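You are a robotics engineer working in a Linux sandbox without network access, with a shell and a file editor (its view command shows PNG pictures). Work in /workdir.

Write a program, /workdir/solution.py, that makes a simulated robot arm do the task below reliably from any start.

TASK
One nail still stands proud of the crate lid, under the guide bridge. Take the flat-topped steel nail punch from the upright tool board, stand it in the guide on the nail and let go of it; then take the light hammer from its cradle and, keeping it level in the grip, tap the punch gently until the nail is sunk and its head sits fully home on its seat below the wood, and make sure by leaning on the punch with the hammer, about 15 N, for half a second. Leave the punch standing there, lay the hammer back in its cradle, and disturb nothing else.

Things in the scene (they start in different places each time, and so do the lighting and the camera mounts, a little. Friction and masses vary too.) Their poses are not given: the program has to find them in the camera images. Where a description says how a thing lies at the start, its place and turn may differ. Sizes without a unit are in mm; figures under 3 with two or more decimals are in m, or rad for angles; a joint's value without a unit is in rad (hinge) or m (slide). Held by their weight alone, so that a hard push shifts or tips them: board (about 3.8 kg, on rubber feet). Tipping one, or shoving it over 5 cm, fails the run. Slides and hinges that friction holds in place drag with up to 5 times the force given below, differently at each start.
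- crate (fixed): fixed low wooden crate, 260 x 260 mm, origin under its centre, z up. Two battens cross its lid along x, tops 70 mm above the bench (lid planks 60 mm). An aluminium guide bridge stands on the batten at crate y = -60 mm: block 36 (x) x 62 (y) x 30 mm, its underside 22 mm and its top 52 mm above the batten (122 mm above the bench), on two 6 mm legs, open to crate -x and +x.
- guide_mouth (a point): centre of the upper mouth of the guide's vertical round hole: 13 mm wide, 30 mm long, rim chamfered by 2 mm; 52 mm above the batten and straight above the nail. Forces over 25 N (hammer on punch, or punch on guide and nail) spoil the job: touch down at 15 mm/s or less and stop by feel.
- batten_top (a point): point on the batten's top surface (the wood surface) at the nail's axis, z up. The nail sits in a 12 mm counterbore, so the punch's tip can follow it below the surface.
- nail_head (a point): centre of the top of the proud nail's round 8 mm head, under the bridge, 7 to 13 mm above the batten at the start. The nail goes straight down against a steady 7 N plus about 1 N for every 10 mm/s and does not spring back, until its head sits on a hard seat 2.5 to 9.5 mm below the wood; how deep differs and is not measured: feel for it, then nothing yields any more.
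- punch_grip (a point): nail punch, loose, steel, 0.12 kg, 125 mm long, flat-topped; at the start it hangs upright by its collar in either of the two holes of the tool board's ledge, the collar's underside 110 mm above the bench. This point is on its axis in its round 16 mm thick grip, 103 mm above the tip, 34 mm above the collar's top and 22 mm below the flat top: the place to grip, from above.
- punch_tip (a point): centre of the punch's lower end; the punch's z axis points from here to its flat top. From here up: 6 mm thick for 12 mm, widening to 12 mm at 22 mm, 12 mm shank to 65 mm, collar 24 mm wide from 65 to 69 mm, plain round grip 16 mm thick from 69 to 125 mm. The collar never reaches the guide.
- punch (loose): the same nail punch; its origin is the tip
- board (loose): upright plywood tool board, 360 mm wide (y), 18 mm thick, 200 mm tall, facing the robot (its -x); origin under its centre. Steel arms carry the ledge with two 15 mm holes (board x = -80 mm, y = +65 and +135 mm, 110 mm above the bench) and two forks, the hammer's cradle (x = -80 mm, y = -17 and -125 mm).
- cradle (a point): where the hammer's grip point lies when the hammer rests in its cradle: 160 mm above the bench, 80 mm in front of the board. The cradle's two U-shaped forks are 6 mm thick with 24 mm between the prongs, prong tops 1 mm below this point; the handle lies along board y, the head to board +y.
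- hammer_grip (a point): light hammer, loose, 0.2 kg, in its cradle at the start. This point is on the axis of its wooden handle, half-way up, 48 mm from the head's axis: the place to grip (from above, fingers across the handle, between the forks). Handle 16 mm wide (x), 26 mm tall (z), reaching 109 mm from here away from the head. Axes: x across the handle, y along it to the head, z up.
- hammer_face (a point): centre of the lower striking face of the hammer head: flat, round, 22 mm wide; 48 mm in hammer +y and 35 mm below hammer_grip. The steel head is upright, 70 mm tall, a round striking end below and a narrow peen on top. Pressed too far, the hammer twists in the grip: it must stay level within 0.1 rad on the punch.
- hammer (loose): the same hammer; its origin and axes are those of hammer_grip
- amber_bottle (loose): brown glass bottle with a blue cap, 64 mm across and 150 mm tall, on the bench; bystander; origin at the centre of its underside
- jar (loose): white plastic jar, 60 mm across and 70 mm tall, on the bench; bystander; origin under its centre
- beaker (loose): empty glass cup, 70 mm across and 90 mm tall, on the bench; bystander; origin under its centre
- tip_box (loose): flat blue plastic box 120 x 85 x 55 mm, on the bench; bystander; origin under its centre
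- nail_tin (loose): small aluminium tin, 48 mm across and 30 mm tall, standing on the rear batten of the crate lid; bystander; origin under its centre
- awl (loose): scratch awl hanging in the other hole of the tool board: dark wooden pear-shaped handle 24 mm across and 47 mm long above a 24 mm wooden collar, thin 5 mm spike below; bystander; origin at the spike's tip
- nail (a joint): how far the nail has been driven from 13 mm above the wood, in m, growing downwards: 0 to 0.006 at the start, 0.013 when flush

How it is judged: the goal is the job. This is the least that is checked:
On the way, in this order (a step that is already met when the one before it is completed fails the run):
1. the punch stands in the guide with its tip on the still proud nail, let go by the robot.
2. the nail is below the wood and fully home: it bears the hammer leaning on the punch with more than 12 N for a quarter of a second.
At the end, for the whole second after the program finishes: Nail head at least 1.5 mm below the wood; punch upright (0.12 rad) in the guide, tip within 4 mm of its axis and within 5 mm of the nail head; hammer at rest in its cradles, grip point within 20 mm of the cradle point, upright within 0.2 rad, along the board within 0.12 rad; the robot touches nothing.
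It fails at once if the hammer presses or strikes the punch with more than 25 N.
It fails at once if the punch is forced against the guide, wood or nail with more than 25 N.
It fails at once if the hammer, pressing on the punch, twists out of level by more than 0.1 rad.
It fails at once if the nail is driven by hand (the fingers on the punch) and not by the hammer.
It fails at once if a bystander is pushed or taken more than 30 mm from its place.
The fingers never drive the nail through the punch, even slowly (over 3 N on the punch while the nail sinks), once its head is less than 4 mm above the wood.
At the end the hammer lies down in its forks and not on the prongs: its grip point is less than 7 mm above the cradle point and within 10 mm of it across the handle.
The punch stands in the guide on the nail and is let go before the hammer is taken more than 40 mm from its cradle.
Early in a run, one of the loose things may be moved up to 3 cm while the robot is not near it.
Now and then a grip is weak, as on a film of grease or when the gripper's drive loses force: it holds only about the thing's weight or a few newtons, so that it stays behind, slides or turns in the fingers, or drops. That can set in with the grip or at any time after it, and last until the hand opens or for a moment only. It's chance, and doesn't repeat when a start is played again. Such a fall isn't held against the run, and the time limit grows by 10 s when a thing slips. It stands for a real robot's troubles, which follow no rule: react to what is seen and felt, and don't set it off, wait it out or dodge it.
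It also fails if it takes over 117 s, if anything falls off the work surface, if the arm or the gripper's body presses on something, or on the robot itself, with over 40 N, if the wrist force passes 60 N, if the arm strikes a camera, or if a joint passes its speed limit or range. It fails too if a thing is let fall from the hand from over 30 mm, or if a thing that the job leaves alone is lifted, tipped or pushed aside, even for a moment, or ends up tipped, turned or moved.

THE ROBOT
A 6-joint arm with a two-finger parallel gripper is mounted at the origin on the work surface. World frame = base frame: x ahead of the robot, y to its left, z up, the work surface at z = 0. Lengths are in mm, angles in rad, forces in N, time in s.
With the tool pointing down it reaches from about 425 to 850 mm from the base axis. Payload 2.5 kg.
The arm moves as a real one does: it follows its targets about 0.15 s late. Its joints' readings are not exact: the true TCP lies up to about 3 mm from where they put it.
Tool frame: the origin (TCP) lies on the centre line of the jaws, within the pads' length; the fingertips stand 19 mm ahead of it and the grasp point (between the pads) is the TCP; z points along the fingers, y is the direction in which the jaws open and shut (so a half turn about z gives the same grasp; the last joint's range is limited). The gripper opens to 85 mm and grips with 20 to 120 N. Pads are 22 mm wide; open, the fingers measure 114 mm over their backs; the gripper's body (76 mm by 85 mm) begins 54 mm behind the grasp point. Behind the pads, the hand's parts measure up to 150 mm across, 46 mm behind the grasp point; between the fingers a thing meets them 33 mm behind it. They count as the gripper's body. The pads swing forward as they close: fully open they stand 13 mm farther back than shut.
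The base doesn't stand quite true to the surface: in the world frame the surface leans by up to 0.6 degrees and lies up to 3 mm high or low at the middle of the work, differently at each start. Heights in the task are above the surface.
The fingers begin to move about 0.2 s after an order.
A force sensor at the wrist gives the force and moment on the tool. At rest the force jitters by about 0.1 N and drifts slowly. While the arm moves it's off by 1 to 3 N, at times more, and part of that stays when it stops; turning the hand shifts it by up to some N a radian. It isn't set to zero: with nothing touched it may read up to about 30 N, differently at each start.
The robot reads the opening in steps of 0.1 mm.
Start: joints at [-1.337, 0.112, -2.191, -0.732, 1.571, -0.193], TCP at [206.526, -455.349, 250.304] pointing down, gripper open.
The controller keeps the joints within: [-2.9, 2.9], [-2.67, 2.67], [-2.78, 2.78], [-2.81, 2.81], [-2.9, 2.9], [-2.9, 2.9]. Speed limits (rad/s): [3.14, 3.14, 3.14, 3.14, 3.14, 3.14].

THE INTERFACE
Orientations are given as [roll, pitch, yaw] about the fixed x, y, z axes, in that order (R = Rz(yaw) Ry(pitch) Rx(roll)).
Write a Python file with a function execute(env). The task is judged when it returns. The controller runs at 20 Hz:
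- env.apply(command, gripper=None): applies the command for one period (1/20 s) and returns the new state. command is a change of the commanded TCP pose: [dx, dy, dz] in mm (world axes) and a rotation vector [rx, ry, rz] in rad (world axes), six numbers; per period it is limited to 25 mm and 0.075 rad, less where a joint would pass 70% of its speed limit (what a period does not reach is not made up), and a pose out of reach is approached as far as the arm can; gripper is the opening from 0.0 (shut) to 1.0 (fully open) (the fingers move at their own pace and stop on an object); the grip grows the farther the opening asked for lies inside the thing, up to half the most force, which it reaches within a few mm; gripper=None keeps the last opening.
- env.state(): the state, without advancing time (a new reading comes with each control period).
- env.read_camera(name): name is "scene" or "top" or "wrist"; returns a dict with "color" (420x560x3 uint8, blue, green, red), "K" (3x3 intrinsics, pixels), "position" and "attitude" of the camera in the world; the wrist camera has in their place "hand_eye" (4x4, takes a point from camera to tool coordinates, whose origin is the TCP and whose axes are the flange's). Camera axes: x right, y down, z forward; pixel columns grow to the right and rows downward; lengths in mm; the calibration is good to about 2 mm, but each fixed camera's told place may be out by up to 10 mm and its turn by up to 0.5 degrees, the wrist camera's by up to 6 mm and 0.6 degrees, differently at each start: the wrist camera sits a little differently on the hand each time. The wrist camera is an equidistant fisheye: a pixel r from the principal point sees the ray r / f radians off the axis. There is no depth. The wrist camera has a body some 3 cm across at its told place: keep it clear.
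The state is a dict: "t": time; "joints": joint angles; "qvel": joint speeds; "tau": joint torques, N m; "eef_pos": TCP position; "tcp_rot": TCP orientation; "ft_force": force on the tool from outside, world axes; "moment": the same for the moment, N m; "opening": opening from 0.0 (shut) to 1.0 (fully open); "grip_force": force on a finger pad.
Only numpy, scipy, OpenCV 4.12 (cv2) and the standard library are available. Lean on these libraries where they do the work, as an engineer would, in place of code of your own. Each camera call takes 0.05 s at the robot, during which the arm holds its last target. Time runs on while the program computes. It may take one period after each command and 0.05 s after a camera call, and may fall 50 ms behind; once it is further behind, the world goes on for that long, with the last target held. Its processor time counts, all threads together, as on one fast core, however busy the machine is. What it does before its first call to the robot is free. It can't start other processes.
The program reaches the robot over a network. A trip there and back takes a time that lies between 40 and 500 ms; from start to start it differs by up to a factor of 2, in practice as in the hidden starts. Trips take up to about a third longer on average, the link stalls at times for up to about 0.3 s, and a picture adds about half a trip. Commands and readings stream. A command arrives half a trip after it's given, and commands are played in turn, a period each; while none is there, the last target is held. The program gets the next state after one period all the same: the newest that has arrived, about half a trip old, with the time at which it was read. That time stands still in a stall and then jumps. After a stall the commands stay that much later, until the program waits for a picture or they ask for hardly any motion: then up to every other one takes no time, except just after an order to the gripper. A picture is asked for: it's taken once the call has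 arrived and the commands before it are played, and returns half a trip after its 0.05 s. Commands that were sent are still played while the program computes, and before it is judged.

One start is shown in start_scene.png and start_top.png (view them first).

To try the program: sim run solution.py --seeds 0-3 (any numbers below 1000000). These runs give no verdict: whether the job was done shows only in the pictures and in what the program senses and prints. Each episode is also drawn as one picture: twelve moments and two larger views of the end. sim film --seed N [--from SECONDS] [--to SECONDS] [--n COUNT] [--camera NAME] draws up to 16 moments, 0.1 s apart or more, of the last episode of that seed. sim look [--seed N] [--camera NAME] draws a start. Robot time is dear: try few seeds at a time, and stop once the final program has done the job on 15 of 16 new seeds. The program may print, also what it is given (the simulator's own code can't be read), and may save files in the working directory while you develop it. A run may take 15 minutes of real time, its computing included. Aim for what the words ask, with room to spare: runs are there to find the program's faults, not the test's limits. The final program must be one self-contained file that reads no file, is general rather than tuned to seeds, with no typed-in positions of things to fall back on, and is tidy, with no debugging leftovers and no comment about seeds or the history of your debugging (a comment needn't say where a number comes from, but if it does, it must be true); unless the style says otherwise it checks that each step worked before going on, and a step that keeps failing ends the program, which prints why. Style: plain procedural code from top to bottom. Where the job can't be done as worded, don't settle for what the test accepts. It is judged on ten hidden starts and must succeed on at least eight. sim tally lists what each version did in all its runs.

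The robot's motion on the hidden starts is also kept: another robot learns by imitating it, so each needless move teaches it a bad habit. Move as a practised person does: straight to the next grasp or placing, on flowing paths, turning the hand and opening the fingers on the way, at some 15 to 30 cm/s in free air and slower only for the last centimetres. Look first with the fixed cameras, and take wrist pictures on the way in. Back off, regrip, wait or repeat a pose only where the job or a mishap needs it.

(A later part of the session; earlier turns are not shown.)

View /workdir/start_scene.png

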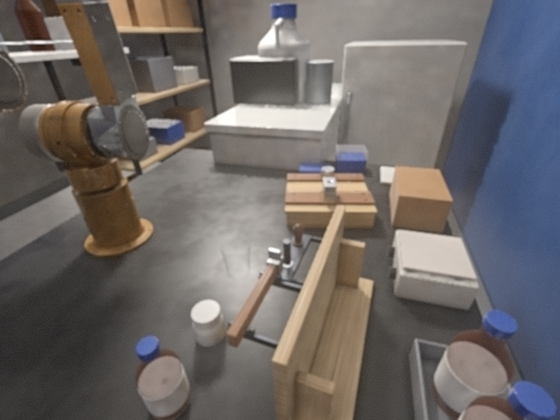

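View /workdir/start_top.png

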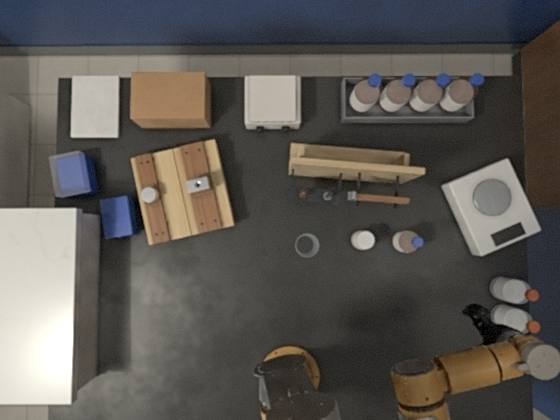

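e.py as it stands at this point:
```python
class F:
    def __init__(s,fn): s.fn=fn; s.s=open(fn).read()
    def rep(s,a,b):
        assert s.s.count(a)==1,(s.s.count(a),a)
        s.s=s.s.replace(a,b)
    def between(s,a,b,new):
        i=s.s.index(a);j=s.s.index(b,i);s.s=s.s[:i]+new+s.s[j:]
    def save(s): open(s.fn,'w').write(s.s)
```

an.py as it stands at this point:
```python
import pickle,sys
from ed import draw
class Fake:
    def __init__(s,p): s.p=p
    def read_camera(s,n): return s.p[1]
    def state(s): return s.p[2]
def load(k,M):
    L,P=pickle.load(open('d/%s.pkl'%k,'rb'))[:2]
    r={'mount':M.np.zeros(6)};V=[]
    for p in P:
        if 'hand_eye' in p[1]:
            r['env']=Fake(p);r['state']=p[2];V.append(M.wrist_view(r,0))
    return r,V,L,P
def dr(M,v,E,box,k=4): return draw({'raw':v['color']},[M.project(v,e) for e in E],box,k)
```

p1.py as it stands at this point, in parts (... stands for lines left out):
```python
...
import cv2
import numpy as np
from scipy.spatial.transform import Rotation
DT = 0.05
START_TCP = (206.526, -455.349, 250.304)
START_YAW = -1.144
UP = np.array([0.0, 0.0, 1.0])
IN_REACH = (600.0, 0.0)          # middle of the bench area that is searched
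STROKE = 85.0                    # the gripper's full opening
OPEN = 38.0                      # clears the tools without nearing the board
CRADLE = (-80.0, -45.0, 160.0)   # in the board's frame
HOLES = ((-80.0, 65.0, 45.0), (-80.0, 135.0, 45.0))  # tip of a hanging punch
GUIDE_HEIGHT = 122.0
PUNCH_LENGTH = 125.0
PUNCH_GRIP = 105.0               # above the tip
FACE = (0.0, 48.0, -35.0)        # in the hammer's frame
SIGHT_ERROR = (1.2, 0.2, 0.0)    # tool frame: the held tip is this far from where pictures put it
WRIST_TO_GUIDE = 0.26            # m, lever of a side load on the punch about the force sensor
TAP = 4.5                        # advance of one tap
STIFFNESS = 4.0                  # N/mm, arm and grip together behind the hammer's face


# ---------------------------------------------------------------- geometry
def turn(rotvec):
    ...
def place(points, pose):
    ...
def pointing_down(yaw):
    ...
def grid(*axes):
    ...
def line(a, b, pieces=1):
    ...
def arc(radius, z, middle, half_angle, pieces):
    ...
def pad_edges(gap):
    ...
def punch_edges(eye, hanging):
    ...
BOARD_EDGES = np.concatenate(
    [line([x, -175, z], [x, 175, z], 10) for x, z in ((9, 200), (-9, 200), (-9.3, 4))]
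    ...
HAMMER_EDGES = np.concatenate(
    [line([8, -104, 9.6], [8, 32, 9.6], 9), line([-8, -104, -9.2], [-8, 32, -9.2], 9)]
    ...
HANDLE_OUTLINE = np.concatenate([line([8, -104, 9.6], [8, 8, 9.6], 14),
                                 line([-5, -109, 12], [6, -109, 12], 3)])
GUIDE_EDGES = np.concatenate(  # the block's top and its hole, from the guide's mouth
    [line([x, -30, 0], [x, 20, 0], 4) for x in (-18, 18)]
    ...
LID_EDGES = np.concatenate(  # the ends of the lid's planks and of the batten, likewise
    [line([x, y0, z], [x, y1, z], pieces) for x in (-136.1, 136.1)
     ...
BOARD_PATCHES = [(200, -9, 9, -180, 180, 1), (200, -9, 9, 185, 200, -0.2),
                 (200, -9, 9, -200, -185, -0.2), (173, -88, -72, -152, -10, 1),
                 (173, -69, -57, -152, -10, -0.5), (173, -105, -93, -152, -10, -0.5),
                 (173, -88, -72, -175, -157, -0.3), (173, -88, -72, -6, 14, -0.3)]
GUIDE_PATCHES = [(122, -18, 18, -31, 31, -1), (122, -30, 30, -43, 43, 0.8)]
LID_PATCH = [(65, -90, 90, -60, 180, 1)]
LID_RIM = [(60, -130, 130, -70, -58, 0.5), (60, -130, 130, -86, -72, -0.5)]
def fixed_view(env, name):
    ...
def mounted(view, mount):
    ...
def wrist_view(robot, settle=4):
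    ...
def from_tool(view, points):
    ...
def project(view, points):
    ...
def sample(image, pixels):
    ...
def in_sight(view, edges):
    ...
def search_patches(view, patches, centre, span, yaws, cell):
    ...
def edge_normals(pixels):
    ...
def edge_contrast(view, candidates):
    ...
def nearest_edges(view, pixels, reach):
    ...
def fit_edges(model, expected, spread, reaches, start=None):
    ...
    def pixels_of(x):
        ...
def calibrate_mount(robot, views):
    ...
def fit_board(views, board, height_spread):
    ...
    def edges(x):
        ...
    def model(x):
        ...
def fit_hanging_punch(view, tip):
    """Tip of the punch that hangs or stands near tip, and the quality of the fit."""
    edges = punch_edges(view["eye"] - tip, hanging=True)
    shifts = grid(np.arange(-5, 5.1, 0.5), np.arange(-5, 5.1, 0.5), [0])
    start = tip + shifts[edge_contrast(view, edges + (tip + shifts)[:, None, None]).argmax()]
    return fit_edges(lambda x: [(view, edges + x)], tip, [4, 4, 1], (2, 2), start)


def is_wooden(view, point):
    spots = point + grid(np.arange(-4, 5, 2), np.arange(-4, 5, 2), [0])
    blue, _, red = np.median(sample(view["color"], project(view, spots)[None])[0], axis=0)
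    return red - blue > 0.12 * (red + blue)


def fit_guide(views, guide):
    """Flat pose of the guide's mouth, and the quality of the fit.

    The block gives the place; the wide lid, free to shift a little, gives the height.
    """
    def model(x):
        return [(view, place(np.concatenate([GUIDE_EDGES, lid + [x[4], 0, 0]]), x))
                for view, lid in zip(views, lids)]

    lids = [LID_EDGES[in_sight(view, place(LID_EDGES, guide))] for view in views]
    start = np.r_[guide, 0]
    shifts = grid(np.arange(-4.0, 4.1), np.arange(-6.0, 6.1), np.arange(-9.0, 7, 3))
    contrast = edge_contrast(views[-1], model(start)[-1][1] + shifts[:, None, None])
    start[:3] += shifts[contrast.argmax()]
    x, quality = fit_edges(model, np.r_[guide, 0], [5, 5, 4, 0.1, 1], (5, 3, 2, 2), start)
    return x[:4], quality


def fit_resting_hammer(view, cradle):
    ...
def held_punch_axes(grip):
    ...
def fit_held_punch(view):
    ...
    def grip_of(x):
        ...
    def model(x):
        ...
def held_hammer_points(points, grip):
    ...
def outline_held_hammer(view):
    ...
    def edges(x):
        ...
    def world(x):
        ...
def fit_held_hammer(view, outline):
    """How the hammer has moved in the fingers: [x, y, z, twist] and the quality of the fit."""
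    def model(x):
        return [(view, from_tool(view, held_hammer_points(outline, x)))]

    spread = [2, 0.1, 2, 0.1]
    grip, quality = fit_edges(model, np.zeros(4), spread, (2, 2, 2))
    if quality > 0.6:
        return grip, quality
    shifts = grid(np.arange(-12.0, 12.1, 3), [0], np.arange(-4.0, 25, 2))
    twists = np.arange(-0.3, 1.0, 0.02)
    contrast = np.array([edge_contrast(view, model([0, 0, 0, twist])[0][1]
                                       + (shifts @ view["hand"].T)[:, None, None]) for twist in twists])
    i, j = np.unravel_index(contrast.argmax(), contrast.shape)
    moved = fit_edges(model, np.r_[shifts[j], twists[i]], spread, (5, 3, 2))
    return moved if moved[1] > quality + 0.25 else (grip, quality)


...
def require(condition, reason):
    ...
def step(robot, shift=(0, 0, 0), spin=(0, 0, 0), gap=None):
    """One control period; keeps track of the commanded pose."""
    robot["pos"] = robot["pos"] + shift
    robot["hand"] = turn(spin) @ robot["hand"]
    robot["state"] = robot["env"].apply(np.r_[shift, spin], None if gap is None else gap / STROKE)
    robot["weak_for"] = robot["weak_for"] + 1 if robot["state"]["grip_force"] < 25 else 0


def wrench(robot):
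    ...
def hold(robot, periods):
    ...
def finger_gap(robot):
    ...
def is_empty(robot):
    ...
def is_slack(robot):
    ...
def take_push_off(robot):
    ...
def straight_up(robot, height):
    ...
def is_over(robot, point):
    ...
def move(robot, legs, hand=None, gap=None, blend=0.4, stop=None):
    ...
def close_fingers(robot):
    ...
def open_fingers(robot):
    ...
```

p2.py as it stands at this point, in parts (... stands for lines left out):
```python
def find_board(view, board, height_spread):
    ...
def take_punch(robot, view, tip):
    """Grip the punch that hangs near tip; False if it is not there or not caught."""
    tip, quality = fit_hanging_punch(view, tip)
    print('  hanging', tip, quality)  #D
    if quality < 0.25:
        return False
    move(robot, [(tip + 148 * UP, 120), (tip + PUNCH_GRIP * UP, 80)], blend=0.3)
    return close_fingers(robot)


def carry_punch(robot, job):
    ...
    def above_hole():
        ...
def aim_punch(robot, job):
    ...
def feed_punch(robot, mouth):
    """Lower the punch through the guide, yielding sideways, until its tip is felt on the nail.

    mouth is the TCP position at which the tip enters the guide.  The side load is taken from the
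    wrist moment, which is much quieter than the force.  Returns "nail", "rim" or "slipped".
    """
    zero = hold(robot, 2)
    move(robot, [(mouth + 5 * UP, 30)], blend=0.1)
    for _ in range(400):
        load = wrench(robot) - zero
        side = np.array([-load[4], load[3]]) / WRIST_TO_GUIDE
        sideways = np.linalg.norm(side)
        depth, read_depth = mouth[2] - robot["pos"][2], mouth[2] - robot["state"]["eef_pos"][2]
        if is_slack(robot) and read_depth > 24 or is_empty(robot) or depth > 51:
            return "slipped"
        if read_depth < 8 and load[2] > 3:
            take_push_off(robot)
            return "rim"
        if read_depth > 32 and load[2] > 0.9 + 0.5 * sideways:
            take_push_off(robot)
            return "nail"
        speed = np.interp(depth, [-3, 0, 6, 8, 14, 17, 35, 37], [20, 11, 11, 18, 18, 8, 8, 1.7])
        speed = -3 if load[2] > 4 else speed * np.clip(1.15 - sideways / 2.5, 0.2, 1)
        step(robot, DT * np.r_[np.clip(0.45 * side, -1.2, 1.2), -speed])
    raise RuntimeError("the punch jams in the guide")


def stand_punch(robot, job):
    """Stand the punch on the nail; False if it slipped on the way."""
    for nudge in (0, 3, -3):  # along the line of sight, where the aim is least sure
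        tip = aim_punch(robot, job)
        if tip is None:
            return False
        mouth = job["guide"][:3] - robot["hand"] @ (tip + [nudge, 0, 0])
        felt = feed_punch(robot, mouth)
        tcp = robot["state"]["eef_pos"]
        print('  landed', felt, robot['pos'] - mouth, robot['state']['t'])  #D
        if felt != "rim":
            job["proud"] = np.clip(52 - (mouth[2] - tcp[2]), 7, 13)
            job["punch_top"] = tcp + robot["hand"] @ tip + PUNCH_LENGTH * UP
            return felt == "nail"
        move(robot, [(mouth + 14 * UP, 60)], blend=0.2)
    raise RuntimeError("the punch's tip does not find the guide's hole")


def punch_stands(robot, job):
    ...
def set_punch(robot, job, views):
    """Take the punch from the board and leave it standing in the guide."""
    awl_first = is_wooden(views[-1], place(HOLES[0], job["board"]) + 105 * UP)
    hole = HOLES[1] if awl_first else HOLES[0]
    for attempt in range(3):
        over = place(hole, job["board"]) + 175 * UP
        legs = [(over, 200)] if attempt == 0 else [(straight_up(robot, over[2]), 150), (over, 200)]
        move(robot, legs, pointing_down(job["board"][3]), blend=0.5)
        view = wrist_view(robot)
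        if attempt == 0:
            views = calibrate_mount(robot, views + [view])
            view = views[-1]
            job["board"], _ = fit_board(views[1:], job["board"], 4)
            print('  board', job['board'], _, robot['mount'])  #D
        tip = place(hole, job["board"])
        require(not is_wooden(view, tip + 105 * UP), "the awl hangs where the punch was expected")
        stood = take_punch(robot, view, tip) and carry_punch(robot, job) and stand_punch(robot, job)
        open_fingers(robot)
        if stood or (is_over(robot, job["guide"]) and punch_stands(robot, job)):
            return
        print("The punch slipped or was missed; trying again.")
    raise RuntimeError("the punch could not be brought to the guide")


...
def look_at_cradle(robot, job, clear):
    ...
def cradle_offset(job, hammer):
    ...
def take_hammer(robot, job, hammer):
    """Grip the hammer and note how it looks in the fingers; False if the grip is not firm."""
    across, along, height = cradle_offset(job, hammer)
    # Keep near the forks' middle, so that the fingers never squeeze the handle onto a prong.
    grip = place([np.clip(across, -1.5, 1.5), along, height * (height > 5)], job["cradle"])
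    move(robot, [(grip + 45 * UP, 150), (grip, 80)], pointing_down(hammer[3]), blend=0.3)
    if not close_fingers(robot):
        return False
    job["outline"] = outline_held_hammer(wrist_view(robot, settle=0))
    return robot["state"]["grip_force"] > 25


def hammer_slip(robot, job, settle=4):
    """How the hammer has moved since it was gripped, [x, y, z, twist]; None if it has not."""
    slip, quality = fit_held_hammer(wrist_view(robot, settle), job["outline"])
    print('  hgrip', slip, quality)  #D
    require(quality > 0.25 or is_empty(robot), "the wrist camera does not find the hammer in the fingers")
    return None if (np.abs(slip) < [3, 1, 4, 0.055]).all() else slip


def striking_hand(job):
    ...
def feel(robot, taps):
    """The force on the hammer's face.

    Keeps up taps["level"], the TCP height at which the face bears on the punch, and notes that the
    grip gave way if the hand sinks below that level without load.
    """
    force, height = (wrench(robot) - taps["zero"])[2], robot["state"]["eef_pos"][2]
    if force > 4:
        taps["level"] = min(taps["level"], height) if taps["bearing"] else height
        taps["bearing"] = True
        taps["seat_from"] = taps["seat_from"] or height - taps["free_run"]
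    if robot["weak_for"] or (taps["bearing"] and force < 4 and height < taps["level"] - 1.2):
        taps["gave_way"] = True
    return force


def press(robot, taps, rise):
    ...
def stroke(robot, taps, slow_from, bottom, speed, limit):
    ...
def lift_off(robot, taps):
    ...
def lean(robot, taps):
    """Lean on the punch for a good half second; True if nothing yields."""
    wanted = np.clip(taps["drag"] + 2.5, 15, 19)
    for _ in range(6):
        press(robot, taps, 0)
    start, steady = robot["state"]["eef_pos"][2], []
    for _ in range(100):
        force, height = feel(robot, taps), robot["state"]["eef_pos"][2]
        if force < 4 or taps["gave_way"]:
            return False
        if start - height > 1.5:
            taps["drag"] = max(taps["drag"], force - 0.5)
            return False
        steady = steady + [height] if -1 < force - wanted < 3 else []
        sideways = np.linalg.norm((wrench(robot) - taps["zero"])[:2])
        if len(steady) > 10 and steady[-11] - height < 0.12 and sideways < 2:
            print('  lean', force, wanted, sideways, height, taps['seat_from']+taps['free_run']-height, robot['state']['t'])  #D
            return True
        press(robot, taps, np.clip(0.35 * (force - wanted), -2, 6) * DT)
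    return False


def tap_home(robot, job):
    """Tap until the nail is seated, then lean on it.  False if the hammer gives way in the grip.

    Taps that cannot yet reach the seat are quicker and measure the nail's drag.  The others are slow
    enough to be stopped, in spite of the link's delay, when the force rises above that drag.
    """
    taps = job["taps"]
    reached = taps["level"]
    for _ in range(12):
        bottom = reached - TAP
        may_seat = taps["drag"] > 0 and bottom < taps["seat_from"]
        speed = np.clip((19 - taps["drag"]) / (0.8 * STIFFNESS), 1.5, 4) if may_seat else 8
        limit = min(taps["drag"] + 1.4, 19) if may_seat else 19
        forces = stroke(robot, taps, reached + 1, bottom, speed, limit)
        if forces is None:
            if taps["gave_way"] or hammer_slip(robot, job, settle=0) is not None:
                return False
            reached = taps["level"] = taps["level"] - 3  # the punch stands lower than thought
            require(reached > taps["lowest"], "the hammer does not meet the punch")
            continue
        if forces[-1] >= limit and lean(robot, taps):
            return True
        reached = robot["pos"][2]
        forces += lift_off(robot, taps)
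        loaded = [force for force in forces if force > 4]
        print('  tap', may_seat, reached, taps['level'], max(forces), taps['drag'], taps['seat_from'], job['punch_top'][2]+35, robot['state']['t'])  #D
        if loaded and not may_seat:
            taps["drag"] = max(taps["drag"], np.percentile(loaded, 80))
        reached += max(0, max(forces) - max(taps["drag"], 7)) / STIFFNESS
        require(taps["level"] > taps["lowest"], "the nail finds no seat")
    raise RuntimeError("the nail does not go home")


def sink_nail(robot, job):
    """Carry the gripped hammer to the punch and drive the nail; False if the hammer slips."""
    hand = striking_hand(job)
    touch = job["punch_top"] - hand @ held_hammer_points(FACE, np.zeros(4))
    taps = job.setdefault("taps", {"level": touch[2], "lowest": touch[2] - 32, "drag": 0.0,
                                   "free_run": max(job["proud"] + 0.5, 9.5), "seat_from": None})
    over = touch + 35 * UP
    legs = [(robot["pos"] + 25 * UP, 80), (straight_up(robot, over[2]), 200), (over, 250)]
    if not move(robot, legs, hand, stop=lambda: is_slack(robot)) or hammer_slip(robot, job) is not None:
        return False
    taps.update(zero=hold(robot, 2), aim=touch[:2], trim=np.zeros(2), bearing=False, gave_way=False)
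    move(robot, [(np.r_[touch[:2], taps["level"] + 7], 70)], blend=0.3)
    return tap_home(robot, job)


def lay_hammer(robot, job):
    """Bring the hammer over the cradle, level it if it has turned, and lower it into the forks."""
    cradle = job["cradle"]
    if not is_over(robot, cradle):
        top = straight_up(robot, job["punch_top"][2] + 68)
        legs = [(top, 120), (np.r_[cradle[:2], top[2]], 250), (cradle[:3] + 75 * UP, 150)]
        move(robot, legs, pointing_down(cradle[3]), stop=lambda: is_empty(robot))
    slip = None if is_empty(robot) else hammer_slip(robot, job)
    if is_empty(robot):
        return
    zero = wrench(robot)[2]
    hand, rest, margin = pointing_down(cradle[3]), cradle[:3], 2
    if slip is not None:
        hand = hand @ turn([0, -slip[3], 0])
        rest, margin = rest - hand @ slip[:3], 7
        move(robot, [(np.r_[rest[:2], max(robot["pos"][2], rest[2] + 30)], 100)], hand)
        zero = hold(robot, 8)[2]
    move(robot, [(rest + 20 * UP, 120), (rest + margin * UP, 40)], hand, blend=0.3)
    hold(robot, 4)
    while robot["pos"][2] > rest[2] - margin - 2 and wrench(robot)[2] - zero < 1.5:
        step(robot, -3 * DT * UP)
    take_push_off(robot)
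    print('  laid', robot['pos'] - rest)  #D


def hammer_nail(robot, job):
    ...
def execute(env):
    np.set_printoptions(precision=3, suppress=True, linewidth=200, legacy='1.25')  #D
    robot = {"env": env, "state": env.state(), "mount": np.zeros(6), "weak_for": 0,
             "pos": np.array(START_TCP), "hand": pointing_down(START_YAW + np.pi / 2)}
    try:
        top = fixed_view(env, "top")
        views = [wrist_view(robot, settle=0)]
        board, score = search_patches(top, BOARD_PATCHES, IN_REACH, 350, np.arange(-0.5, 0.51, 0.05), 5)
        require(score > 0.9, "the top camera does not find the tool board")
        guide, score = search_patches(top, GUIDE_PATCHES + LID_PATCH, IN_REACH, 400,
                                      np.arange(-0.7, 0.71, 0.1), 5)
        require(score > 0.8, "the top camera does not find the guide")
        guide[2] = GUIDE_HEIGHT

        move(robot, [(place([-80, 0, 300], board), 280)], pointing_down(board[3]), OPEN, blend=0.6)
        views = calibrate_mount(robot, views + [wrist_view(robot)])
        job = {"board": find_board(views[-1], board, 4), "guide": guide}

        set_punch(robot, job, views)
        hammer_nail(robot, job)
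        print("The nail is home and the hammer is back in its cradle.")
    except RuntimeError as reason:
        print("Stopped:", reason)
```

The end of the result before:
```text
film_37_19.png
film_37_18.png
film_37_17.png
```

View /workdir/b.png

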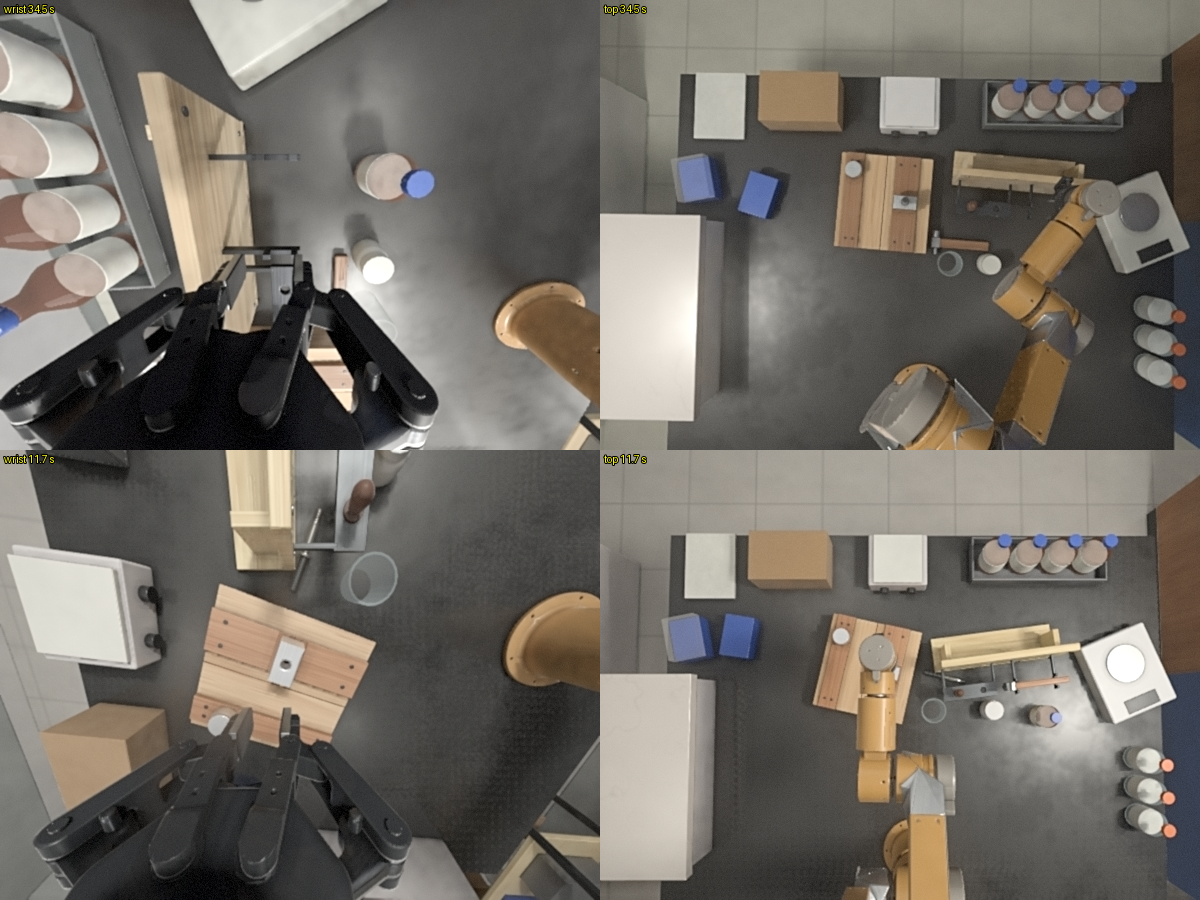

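```bash
cd /workdir; python3 - <<'E'
from e import F
f=F('p1.py')
f.rep("    if quality > 0.6:\n","    if quality > 0.7 and abs(grip[3]) < 0.03:\n")
f.rep("quality + 0.25 else","quality + 0.15 else")
f.rep("SIGHT_ERROR =","PAD_MIDDLE = (0.0, -0.8, 0.0)    # tool frame: where pictures put the middle of a gripped thing\nSIGHT_ERROR =")
f.save()
f=F('p2.py')
f.rep("    move(robot, [(tip + 148 * UP, 120), (tip + PUNCH_GRIP * UP, 80)], blend=0.3)",'''    grip = tip + PUNCH_GRIP * UP - robot["hand"] @ PAD_MIDDLE
    move(robot, [(grip + 43 * UP, 120), (grip, 80)], blend=0.3)''')
f.between("    move(robot, [(grip + 45 * UP, 150), (grip, 80)], pointing_down(hammer[3])","def hammer_slip",'''    hand = pointing_down(hammer[3])
    grip -= hand @ PAD_MIDDLE
    move(robot, [(grip + 45 * UP, 150), (grip, 80)], hand, blend=0.3)
    for attempt in range(2):
        if attempt:
            print("The grip on the hammer is weak; closing the fingers anew.")
            open_fingers(robot)
            hold(robot, 4)
        if not close_fingers(robot):
            return False
        job["outline"] = outline_held_hammer(wrist_view(robot, settle=0))
        if robot["state"]["grip_force"] > FIRM:
            return True
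    return False


''')
f.rep('''    hand, rest, margin = pointing_down(cradle[3]), cradle[:3], 2
''','''    hand = pointing_down(cradle[3])
    rest, margin = cradle[:3] - hand @ PAD_MIDDLE, 2
''')
f.rep("score > 0.9,","score > 0.7,");f.rep("score > 0.8,","score > 0.7,")
f.rep('''    if quality < 0.25:
        return False
''','''    require(quality > 0.25, "the punch is not in its hole")
''')
f.rep("False if it is not there or not caught","False if it is not caught")
f.rep('''            return felt == "nail"''','''            print(f"Punch lowered {mouth[2] - tcp[2]:.1f} mm into the guide: {felt}.")
            return felt == "on the nail"''')
f.s=f.s.replace('"nail"','"on the nail"').replace('"rim"','"on the rim"')
f.rep('''  Returns "on the nail", "on the rim" or "slipped".
''','''
    Returns "on the nail", "on the rim" or "slipped".
''')
f.rep('''            print('  lean',''','''            driven = taps["first_touch"] - height
            print(f"Hammer went {driven:.1f} mm down with the punch; the nail now bears {force:.1f} N.")
            print('  lean',''')
f.rep("taps['seat_from']+taps['free_run']-height,","")
f.rep("taps['seat_from'], job","taps['first_touch'], job")
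f.rep('''taps["seat_from"] = taps["seat_from"] or height - taps["free_run"]''','''taps["first_touch"] = taps["first_touch"] or height''')
f.rep('bottom < taps["seat_from"]','bottom < taps["first_touch"] - taps["free_run"]')
f.rep('"seat_from": None','"first_touch": None')
f.rep("        if is_slack(robot) and read_depth > 24 or is_empty(robot) or depth > 51:","        if is_empty(robot) or (is_slack(robot) and read_depth > 24) or depth > 51:")
f.save()
f=F('p1.py')
f.rep('["grip_force"] < 25 else','["grip_force"] < FIRM else')
f.rep("CRADLE = (","FIRM = 25.0                      # least pad force of a sound grip\nCRADLE = (")
f.save()
E
cat p1.py p2.py > m.py; cat > t12.py <<'E'
from an import *
import m as M,glob
from m import *
def ratio(view,point):
    spots = point + grid(np.arange(-4, 5, 2), np.arange(-4, 5, 2), [0])
    b,_,r = np.median(sample(view["color"], project(view, spots)[None])[0], axis=0);return round((r-b)/(r+b),2)
for f in sorted(glob.glob('d/r_*')):
    r,V,L,P=load(f[2:-4],M);calibrate_mount(r,V[:2]);V=[mounted(v,r['mount']) for v in V]
    yaw=np.arctan2(*V[1]['hand'][1::-1,0])+np.pi/2
    b=find_board(V[1],np.r_[place([80,0,0],np.r_[V[1]['tcp'][:2],0,yaw]),yaw],4)
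    print([float(ratio(v,place(h,b)+105*UP)) for v in V[1:3] for h in HOLES],end='; ')
E
python3 t12.py; cat p1.py p2.py | grep -v '#D$' > solution.py; awk 'length>110' solution.py; wc -l solution.py; sed -n 1,40p solution.py
```

```text
[0.03, 0.22, 0.02, 0.21]; [0.02, 0.19, 0.06, 0.2]; [0.04, 0.18, 0.04, 0.19]; [0.01, 0.04, 0.01, 0.22]; [0.0, 0.19, 0.01, 0.18]; [0.04, 0.2, 0.05, 0.23]; [0.08, 0.24, 0.04, 0.27]; [0.18, 0.08, 0.18, 0.0]; [0.06, 0.21, 0.05, 0.23]; [0.23, 0.08, 0.2, 0.04]; [0.06, 0.21, 0.04, 0.19]; [0.18, 0.04, 0.17, 0.02]; [0.04, 0.2, 0.03, 0.23]; [0.05, 0.24, 0.04, 0.24]; [0.03, 0.18, 0.05, 0.2]; [0.17, 0.05, 0.19, 0.02]; [0.05, 0.2, 0.09, 0.23]; [0.04, 0.24, 0.06, 0.26]; 906 solution.py
"""Sink a nail with a punch and a light hammer.

Lengths are in mm, angles in rad, forces in N.  A flat pose is [x, y, z, yaw].
"""
import cv2
import numpy as np
from scipy.spatial.transform import Rotation

DT = 0.05
START_TCP = (206.526, -455.349, 250.304)
START_YAW = -1.144
UP = np.array([0.0, 0.0, 1.0])
IN_REACH = (600.0, 0.0)          # middle of the bench area that is searched
STROKE = 85.0                    # the gripper's full opening
OPEN = 38.0                      # clears the tools without nearing the board
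FIRM = 25.0                      # least pad force of a sound grip
CRADLE = (-80.0, -45.0, 160.0)   # in the board's frame
HOLES = ((-80.0, 65.0, 45.0), (-80.0, 135.0, 45.0))  # tip of a hanging punch
GUIDE_HEIGHT = 122.0
PUNCH_LENGTH = 125.0
PUNCH_GRIP = 105.0               # above the tip
FACE = (0.0, 48.0, -35.0)        # in the hammer's frame
PAD_MIDDLE = (0.0, -0.8, 0.0)    # tool frame: where pictures put the middle of a gripped thing
SIGHT_ERROR = (1.2, 0.2, 0.0)    # tool frame: the held tip is this far from where pictures put it
WRIST_TO_GUIDE = 0.26            # m, lever of a side load on the punch about the force sensor
TAP = 4.5                        # advance of one tap
STIFFNESS = 4.0                  # N/mm, arm and grip together behind the hammer's face


# ---------------------------------------------------------------- geometry

def turn(rotvec):
    return Rotation.from_rotvec(rotvec).as_matrix()


def place(points, pose):
    """Points of a thing's own frame, in the frame its flat pose is given in."""
    return np.asarray(points) @ turn(pose[3] * UP).T + pose[:3]
```

```bash
cd /workdir; python3 - <<'E'
from e import F
f=F('p1.py')
f.between("def is_wooden","def fit_guide",'''def redness(view, tip):
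    """Colour of the grip of the tool that hangs at tip: high for the awl's wood, low for steel."""
    spots = tip + grid(np.arange(-4, 5, 2), np.arange(-4, 5, 2), [PUNCH_GRIP])
    blue, _, red = np.median(sample(view["color"], project(view, spots)[None])[0], axis=0)
    return (red - blue) / (red + blue + 1)


''')
f.save()
f=F('p2.py')
f.between("    awl_first =","    for attempt",'''    hole = HOLES[1] if redness(views[-1], place(HOLES[0], job["board"])) > 0.13 else HOLES[0]
''')
f.between('        tip = place(hole, job["board"])',"        stood =",'''            steel = min(HOLES, key=lambda tip: redness(view, place(tip, job["board"])))
            if steel != hole:
                hole = steel
                continue
        tip = place(hole, job["board"])
''')
f.rep("for attempt in range(3):","for attempt in range(4):")
f.save()
E
cat p1.py p2.py | grep -v '#D$' > solution.py; sed -n '370,$p' solution.py
```

```bash
cd /workdir; sim run solution.py --seeds 100-105 | grep -v drawn
```

```text


def outline_held_hammer(view):
    """The handle's far edge and tail in the hammer's frame, fitted to the picture of a fresh grip.

    Later pictures are compared with this, so that the errors of camera and shape cancel.
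    """
    def edges(x):
        return place(HANDLE_OUTLINE, [x[0], x[1], 0, x[2]])

    def world(x):
        return from_tool(view, held_hammer_points(edges(x), np.zeros(4)))

    tries = grid(np.arange(-1.5, 1.6, 0.5), np.arange(-6, 6.1, 0.5), [0])
    start = tries[edge_contrast(view, np.stack([world(x) for x in tries])).argmax()]
    return edges(fit_edges(lambda x: [(view, world(x))], start, [1, 2, 0.01], (4, 3, 2))[0])


def fit_held_hammer(view, outline):
    """How the hammer has moved in the fingers: [x, y, z, twist] and the quality of the fit."""
    def model(x):
        return [(view, from_tool(view, held_hammer_points(outline, x)))]

    spread = [2, 0.1, 2, 0.1]
    grip, quality = fit_edges(model, np.zeros(4), spread, (2, 2, 2))
    if quality > 0.7 and abs(grip[3]) < 0.03:
        return grip, quality
    shifts = grid(np.arange(-12.0, 12.1, 3), [0], np.arange(-4.0, 25, 2))
    twists = np.arange(-0.3, 1.0, 0.02)
    contrast = np.array([edge_contrast(view, model([0, 0, 0, twist])[0][1]
                                       + (shifts @ view["hand"].T)[:, None, None]) for twist in twists])
    i, j = np.unravel_index(contrast.argmax(), contrast.shape)
    moved = fit_edges(model, np.r_[shifts[j], twists[i]], spread, (5, 3, 2))
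    return moved if moved[1] > quality + 0.15 else (grip, quality)


# ---------------------------------------------------------------- moving

def require(condition, reason):
    if not condition:
        raise RuntimeError(reason)


def step(robot, shift=(0, 0, 0), spin=(0, 0, 0), gap=None):
    """One control period; keeps track of the commanded pose."""
    robot["pos"] = robot["pos"] + shift
    robot["hand"] = turn(spin) @ robot["hand"]
    robot["state"] = robot["env"].apply(np.r_[shift, spin], None if gap is None else gap / STROKE)
    robot["weak_for"] = robot["weak_for"] + 1 if robot["state"]["grip_force"] < FIRM else 0


def wrench(robot):
    return np.r_[robot["state"]["ft_force"], robot["state"]["moment"]]


def hold(robot, periods):
    """Stay put; returns the mean of the last few readings of force and moment."""
    readings = [wrench(robot)]
    for _ in range(periods):
        step(robot)
        readings.append(wrench(robot))
    return np.mean(readings[-4:], axis=0)


def finger_gap(robot):
    return STROKE * robot["state"]["opening"]


def is_empty(robot):
    return finger_gap(robot) < 8


def is_slack(robot):
    """The fingers have lost what they held, or their force for more than a moment."""
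    return robot["weak_for"] > 4 or is_empty(robot)


def take_push_off(robot):
    """Draw the target back to the height at which the hand was last read."""
    step(robot, max(0, robot["state"]["eef_pos"][2] - robot["pos"][2]) * UP)


def straight_up(robot, height):
    return np.r_[robot["pos"][:2], max(height, robot["pos"][2])]


def is_over(robot, point):
    return np.hypot(*(robot["pos"][:2] - point[:2])) < 20


def move(robot, legs, hand=None, gap=None, blend=0.4, stop=None):
    """Flow through legs = [(point, speed), ...]; the hand turns on the longest leg.

    Corners, start and end are rounded over blend seconds.  Returns False if stop() ended it early.
    """
    points = np.array([robot["pos"]] + [point for point, _ in legs])
    lengths = np.linalg.norm(np.diff(points, axis=0), axis=1)
    spins = np.zeros((len(legs), 3))
    if hand is not None:
        spins[lengths.argmax()] = Rotation.from_matrix(hand @ robot["hand"].T).as_rotvec()
    steps = []
    for shift, spin, length, (_, speed) in zip(np.diff(points, axis=0), spins, lengths, legs):
        periods = max(1, int(np.ceil(max(length / speed, np.linalg.norm(spin) / 0.9) / DT)))
        steps += [np.r_[shift, spin] / periods] * periods
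    window = np.hanning(int(blend / DT) + 2)[1:-1]
    for command in np.apply_along_axis(np.convolve, 0, np.array(steps), window / window.sum()):
        step(robot, command[:3], command[3:], gap)
        gap = None
        if stop is not None and stop():
            return False
    return True


def close_fingers(robot):
    """Grip firmly; True if the fingers stopped on a tool."""
    step(robot, gap=0)
    gaps = []
    while len(gaps) < 30 and not (len(gaps) > 4 and gaps[-1] < OPEN - 8 and gaps[-3] - gaps[-1] < 0.3):
        step(robot, 0.3 * UP * (len(gaps) in (4, 5)))  # closing pads press down: ease that off the board
        gaps.append(finger_gap(robot))
    return 12 < gaps[-1] < 18


def open_fingers(robot):
    step(robot, gap=OPEN)
    for _ in range(30):
        step(robot)
        if finger_gap(robot) > OPEN - 14:
            return
    raise RuntimeError("the fingers do not open")


# ---------------------------------------------------------------- the punch

def find_board(view, board, height_spread):
    """The board's flat pose from one wrist view, allowing for it having been moved."""
    yaws = board[3] + np.arange(-0.15, 0.16, 0.025)
    found, _ = search_patches(view, BOARD_PATCHES, board, 50, yaws, 2.5)
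    found[2] = board[2]
    if np.abs(found - board).max() < 7 and height_spread < 1:
        found = board
    board, quality = fit_board([view], found, height_spread)
    require(quality > 0.35, "the wrist camera does not find the tool board")
    return board


def take_punch(robot, view, tip):
    """Grip the punch that hangs near tip; False if it is not caught."""
    tip, quality = fit_hanging_punch(view, tip)
    require(quality > 0.25, "the punch is not in its hole")
    grip = tip + PUNCH_GRIP * UP - robot["hand"] @ PAD_MIDDLE
    move(robot, [(grip + 43 * UP, 120), (grip, 80)], blend=0.3)
    return close_fingers(robot)


def carry_punch(robot, job):
    """Draw the punch out and bring it over the guide; False if it is lost or had to be put back."""
    start = robot["pos"]
    over = job["guide"][:3] + (PUNCH_GRIP + 45) * UP
    legs = [(start + 60 * UP, 120), (start + 165 * UP, 220), (over + 30 * UP, 250), (over, 150)]

    def above_hole():
        return np.hypot(*(robot["pos"] - start)[:2]) < 1

    if move(robot, legs, stop=lambda: is_empty(robot) or (is_slack(robot) and above_hole())):
        return True
    zero = hold(robot, 6)
    if not is_slack(robot):
        return move(robot, legs[1:], stop=lambda: is_empty(robot))
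    if not is_empty(robot):
        move(robot, [(start + 2 * UP, 50)], stop=lambda: is_empty(robot) or wrench(robot)[2] - zero[2] > 5)
    return False


def aim_punch(robot, job):
    """Line the tip up just above the guide's hole.

    Returns the tip's place in the tool frame, or None if the punch is lost.
    """
    views = [wrist_view(robot)]
    yaws = job["guide"][3] + np.arange(-0.4, 0.41, 0.04)
    guide, _ = search_patches(views[0], GUIDE_PATCHES + LID_PATCH + LID_RIM, job["guide"], 34, yaws, 2)
    guide[2] = GUIDE_HEIGHT
    for _ in range(4):
        guide, quality = fit_guide(views, guide)
        require(quality > 0.35, "the wrist camera does not find the guide")
        job["guide"] = guide
        if is_empty(robot):
            return None
        grip, quality = fit_held_punch(views[-1])
        require(quality > 0.25, "the wrist camera does not find the punch in the fingers")
        askew = grip[4] if abs(grip[4]) > 0.03 else 0
        upright = pointing_down(job["board"][3]) @ turn([0, -askew, 0])
        over = guide[:3] + 12 * UP - upright @ grip[:3]
        if len(views) > 1 and np.hypot(*(over - robot["pos"])[:2]) < 2.5:
            return grip[:3]
        move(robot, [(over, 80)], upright, blend=0.3)
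        views.append(wrist_view(robot))
    raise RuntimeError("the punch does not line up with the guide")


def feed_punch(robot, mouth):
    """Lower the punch through the guide, yielding sideways, until its tip is felt on the nail.

    mouth is the TCP position at which the tip enters the guide.  The side load is taken from the
    wrist moment, which is much quieter than the force.
    Returns "on the nail", "on the rim" or "slipped".
    """
    zero = hold(robot, 2)
    move(robot, [(mouth + 5 * UP, 30)], blend=0.1)
    for _ in range(400):
        load = wrench(robot) - zero
        side = np.array([-load[4], load[3]]) / WRIST_TO_GUIDE
        sideways = np.linalg.norm(side)
        depth, read_depth = mouth[2] - robot["pos"][2], mouth[2] - robot["state"]["eef_pos"][2]
        if is_empty(robot) or (is_slack(robot) and read_depth > 24) or depth > 51:
            return "slipped"
        if read_depth < 8 and load[2] > 3:
            take_push_off(robot)
            return "on the rim"
        if read_depth > 32 and load[2] > 0.9 + 0.5 * sideways:
            take_push_off(robot)
            return "on the nail"
        speed = np.interp(depth, [-3, 0, 6, 8, 14, 17, 35, 37], [20, 11, 11, 18, 18, 8, 8, 1.7])
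        speed = -3 if load[2] > 4 else speed * np.clip(1.15 - sideways / 2.5, 0.2, 1)
        step(robot, DT * np.r_[np.clip(0.45 * side, -1.2, 1.2), -speed])
    raise RuntimeError("the punch jams in the guide")


def stand_punch(robot, job):
    """Stand the punch on the nail; False if it slipped on the way."""
    for nudge in (0, 3, -3):  # along the line of sight, where the aim is least sure
        tip = aim_punch(robot, job)
        if tip is None:
            return False
        mouth = job["guide"][:3] - robot["hand"] @ (tip + [nudge, 0, 0])
        felt = feed_punch(robot, mouth)
        tcp = robot["state"]["eef_pos"]
        if felt != "on the rim":
            job["proud"] = np.clip(52 - (mouth[2] - tcp[2]), 7, 13)
            job["punch_top"] = tcp + robot["hand"] @ tip + PUNCH_LENGTH * UP
            print(f"Punch lowered {mouth[2] - tcp[2]:.1f} mm into the guide: {felt}.")
            return felt == "on the nail"
        move(robot, [(mouth + 14 * UP, 60)], blend=0.2)
    raise RuntimeError("the punch's tip does not find the guide's hole")


def punch_stands(robot, job):
    """After a slip at the guide: look whether the punch came to stand in it."""
    tip = job["guide"][:3] - 42 * UP
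    move(robot, [(straight_up(robot, tip[2] + 175), 120), (tip + 175 * UP, 120)])
    tip, quality = fit_hanging_punch(wrist_view(robot), tip)
    job["proud"] = 7.0
    job["punch_top"] = np.r_[job["guide"][:2], tip[2] + PUNCH_LENGTH]
    return quality > 0.5


def set_punch(robot, job, views):
    """Take the punch from the board and leave it standing in the guide."""
    hole = HOLES[1] if redness(views[-1], place(HOLES[0], job["board"])) > 0.13 else HOLES[0]
    for attempt in range(4):
        over = place(hole, job["board"]) + 175 * UP
        legs = [(over, 200)] if attempt == 0 else [(straight_up(robot, over[2]), 150), (over, 200)]
        move(robot, legs, pointing_down(job["board"][3]), blend=0.5)
        view = wrist_view(robot)
        if attempt == 0:
            views = calibrate_mount(robot, views + [view])
            view = views[-1]
            job["board"], _ = fit_board(views[1:], job["board"], 4)
            steel = min(HOLES, key=lambda tip: redness(view, place(tip, job["board"])))
            if steel != hole:
                hole = steel
                continue
        tip = place(hole, job["board"])
        stood = take_punch(robot, view, tip) and carry_punch(robot, job) and stand_punch(robot, job)
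        open_fingers(robot)
        if stood or (is_over(robot, job["guide"]) and punch_stands(robot, job)):
            return
        print("The punch slipped or was missed; trying again.")
    raise RuntimeError("the punch could not be brought to the guide")


# ---------------------------------------------------------------- the hammer

def look_at_cradle(robot, job, clear):
    """Rise to the height clear and come over the cradle; returns the hammer's flat pose."""
    board = job["board"]
    over = place(CRADLE, board) + 85 * UP
    legs = [(over, 180)] if is_over(robot, over) else [(straight_up(robot, clear), 150), (over, 250)]
    move(robot, legs, pointing_down(board[3]), blend=0.5)
    view = wrist_view(robot)
    board = job["board"] = find_board(view, board, 0.2)
    job["cradle"] = np.r_[place(CRADLE, board), board[3]]
    hammer, quality = fit_resting_hammer(view, job["cradle"])
    require(quality > 0.45, "the hammer is not on its cradle")
    return hammer


def cradle_offset(job, hammer):
    return (hammer - job["cradle"])[:3] @ turn(job["cradle"][3] * UP)


def take_hammer(robot, job, hammer):
    """Grip the hammer and note how it looks in the fingers; False if the grip is not firm."""
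    across, along, height = cradle_offset(job, hammer)
    # Keep near the forks' middle, so that the fingers never squeeze the handle onto a prong.
    grip = place([np.clip(across, -1.5, 1.5), along, height * (height > 5)], job["cradle"])
    hand = pointing_down(hammer[3])
    grip -= hand @ PAD_MIDDLE
    move(robot, [(grip + 45 * UP, 150), (grip, 80)], hand, blend=0.3)
    for attempt in range(2):
        if attempt:
            print("The grip on the hammer is weak; closing the fingers anew.")
            open_fingers(robot)
            hold(robot, 4)
        if not close_fingers(robot):
            return False
        job["outline"] = outline_held_hammer(wrist_view(robot, settle=0))
        if robot["state"]["grip_force"] > FIRM:
            return True
    return False


def hammer_slip(robot, job, settle=4):
    """How the hammer has moved since it was gripped, [x, y, z, twist]; None if it has not."""
    slip, quality = fit_held_hammer(wrist_view(robot, settle), job["outline"])
    require(quality > 0.25 or is_empty(robot), "the wrist camera does not find the hammer in the fingers")
    return None if (np.abs(slip) < [3, 1, 4, 0.055]).all() else slip


def striking_hand(job):
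    """Hand orientation over the punch, turned as little as keeps the handle clear of the board."""
    board = job["board"]
    slab = place(np.linspace([0, -180, 0], [0, 180, 0], 37), board)[:, :2]
    for yaw in board[3] + np.array([0, -0.2, 0.2, -0.4, 0.4, -0.6, 0.6, -0.8, 0.8]):
        handle = place(np.linspace([0, -160, 0], [0, 0, 0], 17), np.r_[job["punch_top"], yaw])[:, :2]
        if np.linalg.norm(slab[:, None] - handle, axis=-1).min() > 35:
            return pointing_down(yaw)
    raise RuntimeError("there is no room for the hammer's handle beside the board")


def feel(robot, taps):
    """The force on the hammer's face.

    Keeps up taps["level"], the TCP height at which the face bears on the punch, and notes that the
    grip gave way if the hand sinks below that level without load.
    """
    force, height = (wrench(robot) - taps["zero"])[2], robot["state"]["eef_pos"][2]
    if force > 4:
        taps["level"] = min(taps["level"], height) if taps["bearing"] else height
        taps["bearing"] = True
        taps["first_touch"] = taps["first_touch"] or height
    if robot["weak_for"] or (taps["bearing"] and force < 4 and height < taps["level"] - 1.2):
        taps["gave_way"] = True
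    return force


def press(robot, taps, rise):
    """One period of moving the hammer up or down over the punch.

    Under load the arm springs away from its base, and a punch dragged along binds in its guide.
    So the target is drawn in as the load builds, and trimmed by the side force that remains.
    """
    load = wrench(robot) - taps["zero"]
    trim = taps["trim"] + 0.35 * DT * load[:2] if load[2] > 4 else 0.8 * taps["trim"]
    taps["trim"] = np.clip(trim, -2, 2)
    sprung = np.clip(taps["level"] + 1 - robot["pos"][2] - rise, 0, 4.2)
    aim = taps["aim"] * (1 - 0.45 * sprung / np.linalg.norm(taps["aim"])) + taps["trim"]
    step(robot, np.r_[np.clip(aim - robot["pos"][:2], -0.8, 0.8), rise])


def stroke(robot, taps, slow_from, bottom, speed, limit):
    """Bring the hammer down to the TCP height bottom, or until the force reaches limit.

    Returns the forces felt, or None if the grip gives way or the punch is not where it should be.
    """
    forces, waited = [feel(robot, taps)], 0
    while robot["pos"][2] > bottom + 1e-6 and forces[-1] < limit:
        height, read_at = robot["pos"][2], robot["state"]["t"]
        if taps["gave_way"] or waited > 16:
            return None
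        if forces[-1] < 4 and height < taps["level"] - 4:
            waited += 1
            press(robot, taps, 0)
        else:
            press(robot, taps, -min(DT * (12 if height > slow_from else speed), height - bottom))
        if robot["state"]["t"] <= read_at:  # the link has stalled: do not press on blindly
            hold(robot, 2)
        forces.append(feel(robot, taps))
    return forces


def lift_off(robot, taps):
    """End a tap: let the stroke play out, then lift the face clear.  Returns the forces felt."""
    forces = []
    for rise in (0, 0, 0, 0.5, 1, 1.5, 2, 1.5, 1, 0.5):
        press(robot, taps, rise)
        forces.append(feel(robot, taps))
    while forces[-1] > 6:
        require(len(forces) < 50, "the hammer does not come clear of the punch")
        press(robot, taps, 0)
        forces.append(feel(robot, taps))
    return forces


def lean(robot, taps):
    """Lean on the punch for a good half second; True if nothing yields."""
    wanted = np.clip(taps["drag"] + 2.5, 15, 19)
    for _ in range(6):
        press(robot, taps, 0)
    start, steady = robot["state"]["eef_pos"][2], []
    for _ in range(100):
        force, height = feel(robot, taps), robot["state"]["eef_pos"][2]
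        if force < 4 or taps["gave_way"]:
            return False
        if start - height > 1.5:
            taps["drag"] = max(taps["drag"], force - 0.5)
            return False
        steady = steady + [height] if -1 < force - wanted < 3 else []
        sideways = np.linalg.norm((wrench(robot) - taps["zero"])[:2])
        if len(steady) > 10 and steady[-11] - height < 0.12 and sideways < 2:
            driven = taps["first_touch"] - height
            print(f"Hammer went {driven:.1f} mm down with the punch; the nail now bears {force:.1f} N.")
            return True
        press(robot, taps, np.clip(0.35 * (force - wanted), -2, 6) * DT)
    return False


def tap_home(robot, job):
    """Tap until the nail is seated, then lean on it.  False if the hammer gives way in the grip.

    Taps that cannot yet reach the seat are quicker and measure the nail's drag.  The others are slow
    enough to be stopped, in spite of the link's delay, when the force rises above that drag.
    """
    taps = job["taps"]
    reached = taps["level"]
    for _ in range(12):
        bottom = reached - TAP
        may_seat = taps["drag"] > 0 and bottom < taps["first_touch"] - taps["free_run"]
        speed = np.clip((19 - taps["drag"]) / (0.8 * STIFFNESS), 1.5, 4) if may_seat else 8
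        limit = min(taps["drag"] + 1.4, 19) if may_seat else 19
        forces = stroke(robot, taps, reached + 1, bottom, speed, limit)
        if forces is None:
            if taps["gave_way"] or hammer_slip(robot, job, settle=0) is not None:
                return False
            reached = taps["level"] = taps["level"] - 3  # the punch stands lower than thought
            require(reached > taps["lowest"], "the hammer does not meet the punch")
            continue
        if forces[-1] >= limit and lean(robot, taps):
            return True
        reached = robot["pos"][2]
        forces += lift_off(robot, taps)
        loaded = [force for force in forces if force > 4]
        if loaded and not may_seat:
            taps["drag"] = max(taps["drag"], np.percentile(loaded, 80))
        reached += max(0, max(forces) - max(taps["drag"], 7)) / STIFFNESS
        require(taps["level"] > taps["lowest"], "the nail finds no seat")
    raise RuntimeError("the nail does not go home")


def sink_nail(robot, job):
    """Carry the gripped hammer to the punch and drive the nail; False if the hammer slips."""
    hand = striking_hand(job)
    touch = job["punch_top"] - hand @ held_hammer_points(FACE, np.zeros(4))
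    taps = job.setdefault("taps", {"level": touch[2], "lowest": touch[2] - 32, "drag": 0.0,
                                   "free_run": max(job["proud"] + 0.5, 9.5), "first_touch": None})
    over = touch + 35 * UP
    legs = [(robot["pos"] + 25 * UP, 80), (straight_up(robot, over[2]), 200), (over, 250)]
    if not move(robot, legs, hand, stop=lambda: is_slack(robot)) or hammer_slip(robot, job) is not None:
        return False
    taps.update(zero=hold(robot, 2), aim=touch[:2], trim=np.zeros(2), bearing=False, gave_way=False)
    move(robot, [(np.r_[touch[:2], taps["level"] + 7], 70)], blend=0.3)
    return tap_home(robot, job)


def lay_hammer(robot, job):
    """Bring the hammer over the cradle, level it if it has turned, and lower it into the forks."""
    cradle = job["cradle"]
    if not is_over(robot, cradle):
        top = straight_up(robot, job["punch_top"][2] + 68)
        legs = [(top, 120), (np.r_[cradle[:2], top[2]], 250), (cradle[:3] + 75 * UP, 150)]
        move(robot, legs, pointing_down(cradle[3]), stop=lambda: is_empty(robot))
    slip = None if is_empty(robot) else hammer_slip(robot, job)
    if is_empty(robot):
        return
    zero = wrench(robot)[2]
    hand = pointing_down(cradle[3])
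    rest, margin = cradle[:3] - hand @ PAD_MIDDLE, 2
    if slip is not None:
        hand = hand @ turn([0, -slip[3], 0])
        rest, margin = rest - hand @ slip[:3], 7
        move(robot, [(np.r_[rest[:2], max(robot["pos"][2], rest[2] + 30)], 100)], hand)
        zero = hold(robot, 8)[2]
    move(robot, [(rest + 20 * UP, 120), (rest + margin * UP, 40)], hand, blend=0.3)
    hold(robot, 4)
    while robot["pos"][2] > rest[2] - margin - 2 and wrench(robot)[2] - zero < 1.5:
        step(robot, -3 * DT * UP)
    take_push_off(robot)


def hammer_nail(robot, job):
    """Take the hammer, sink the nail and leave the hammer in its cradle; regrip after a slip."""
    home = False
    for _ in range(6):
        hammer = look_at_cradle(robot, job, clear=job["punch_top"][2] + 50)
        if home and (np.abs(cradle_offset(job, hammer)) < [6, 14, 5]).all():
            return
        if take_hammer(robot, job, hammer):
            home = home or sink_nail(robot, job)
            lay_hammer(robot, job)
        if not home:
            print("The hammer slipped or was missed; gripping it anew.")
        open_fingers(robot)
    raise RuntimeError("the hammer keeps slipping")


# ---------------------------------------------------------------- the job

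def execute(env):
    robot = {"env": env, "state": env.state(), "mount": np.zeros(6), "weak_for": 0,
             "pos": np.array(START_TCP), "hand": pointing_down(START_YAW + np.pi / 2)}
    try:
        top = fixed_view(env, "top")
        views = [wrist_view(robot, settle=0)]
        board, score = search_patches(top, BOARD_PATCHES, IN_REACH, 350, np.arange(-0.5, 0.51, 0.05), 5)
        require(score > 0.7, "the top camera does not find the tool board")
        guide, score = search_patches(top, GUIDE_PATCHES + LID_PATCH, IN_REACH, 400,
                                      np.arange(-0.7, 0.71, 0.1), 5)
        require(score > 0.7, "the top camera does not find the guide")
        guide[2] = GUIDE_HEIGHT

        move(robot, [(place([-80, 0, 300], board), 280)], pointing_down(board[3]), OPEN, blend=0.6)
        views = calibrate_mount(robot, views + [wrist_view(robot)])
        job = {"board": find_board(views[-1], board, 4), "guide": guide}

        set_punch(robot, job, views)
        hammer_nail(robot, job)
        print("The nail is home and the hammer is back in its cradle.")
    except RuntimeError as reason:
        print("Stopped:", reason)
```

```text
seed 100: stopped at 43.35 s: the force at the wrist passed 60 N (43.35 s, 0.64 s of it while the program computed)
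  peaks (forces smoothed over 0.04 s; joint_speed as a share of its limit): {'wrist_N': 60.24, 'joint_speed': 0.28}
  printed:
    Punch lowered 40.6 mm into the guide: on the nail.
    Hammer went 20.0 mm down with the punch; the nail now bears 16.9 N.
seed 101: ran (50.43 s, 0.77 s of it while the program computed)
  peaks (forces smoothed over 0.04 s; joint_speed as a share of its limit): {'wrist_N': 15.4, 'joint_speed': 0.26}
  printed:
    Punch lowered 41.3 mm into the guide: on the nail.
    Hammer went 13.6 mm down with the punch; the nail now bears 16.5 N.
    The nail is home and the hammer is back in its cradle.
seed 102: ran (57.58 s, 0.73 s of it while the program computed)
  peaks (forces smoothed over 0.04 s; joint_speed as a share of its limit): {'wrist_N': 15.83, 'joint_speed': 0.28}
  printed:
    The punch slipped or was missed; trying again.
    Punch lowered 40.8 mm into the guide: on the nail.
    Hammer went 13.9 mm down with the punch; the nail now bears 17.1 N.
    The nail is home and the hammer is back in its cradle.
seed 103: ran (56.38 s, 0.86 s of it while the program computed)
  peaks (forces smoothed over 0.04 s; joint_speed as a share of its limit): {'wrist_N': 16.38, 'joint_speed': 0.28}
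  printed:
    Punch lowered 41.9 mm into the guide: on the nail.
    Hammer went 18.2 mm down with the punch; the nail now bears 14.4 N.
    The nail is home and the hammer is back in its cradle.
seed 104: ran (49.73 s, 0.86 s of it while the program computed)
  peaks (forces smoothed over 0.04 s; joint_speed as a share of its limit): {'wrist_N': 15.25, 'joint_speed': 0.29}
  printed:
    Punch lowered 44.8 mm into the guide: on the nail.
    Hammer went 12.4 mm down with the punch; the nail now bears 16.8 N.
    The nail is home and the hammer is back in its cradle.
seed 105: ran (50.5 s, 0.75 s of it while the program computed)
  peaks (forces smoothed over 0.04 s; joint_speed as a share of its limit): {'wrist_N': 15.25, 'joint_speed': 0.27}
  printed:
    Punch lowered 45.0 mm into the guide: on the nail.
    Hammer went 9.7 mm down with the punch; the nail now bears 16.6 N.
    The nail is home and the hammer is back in its cradle.
6 run
```

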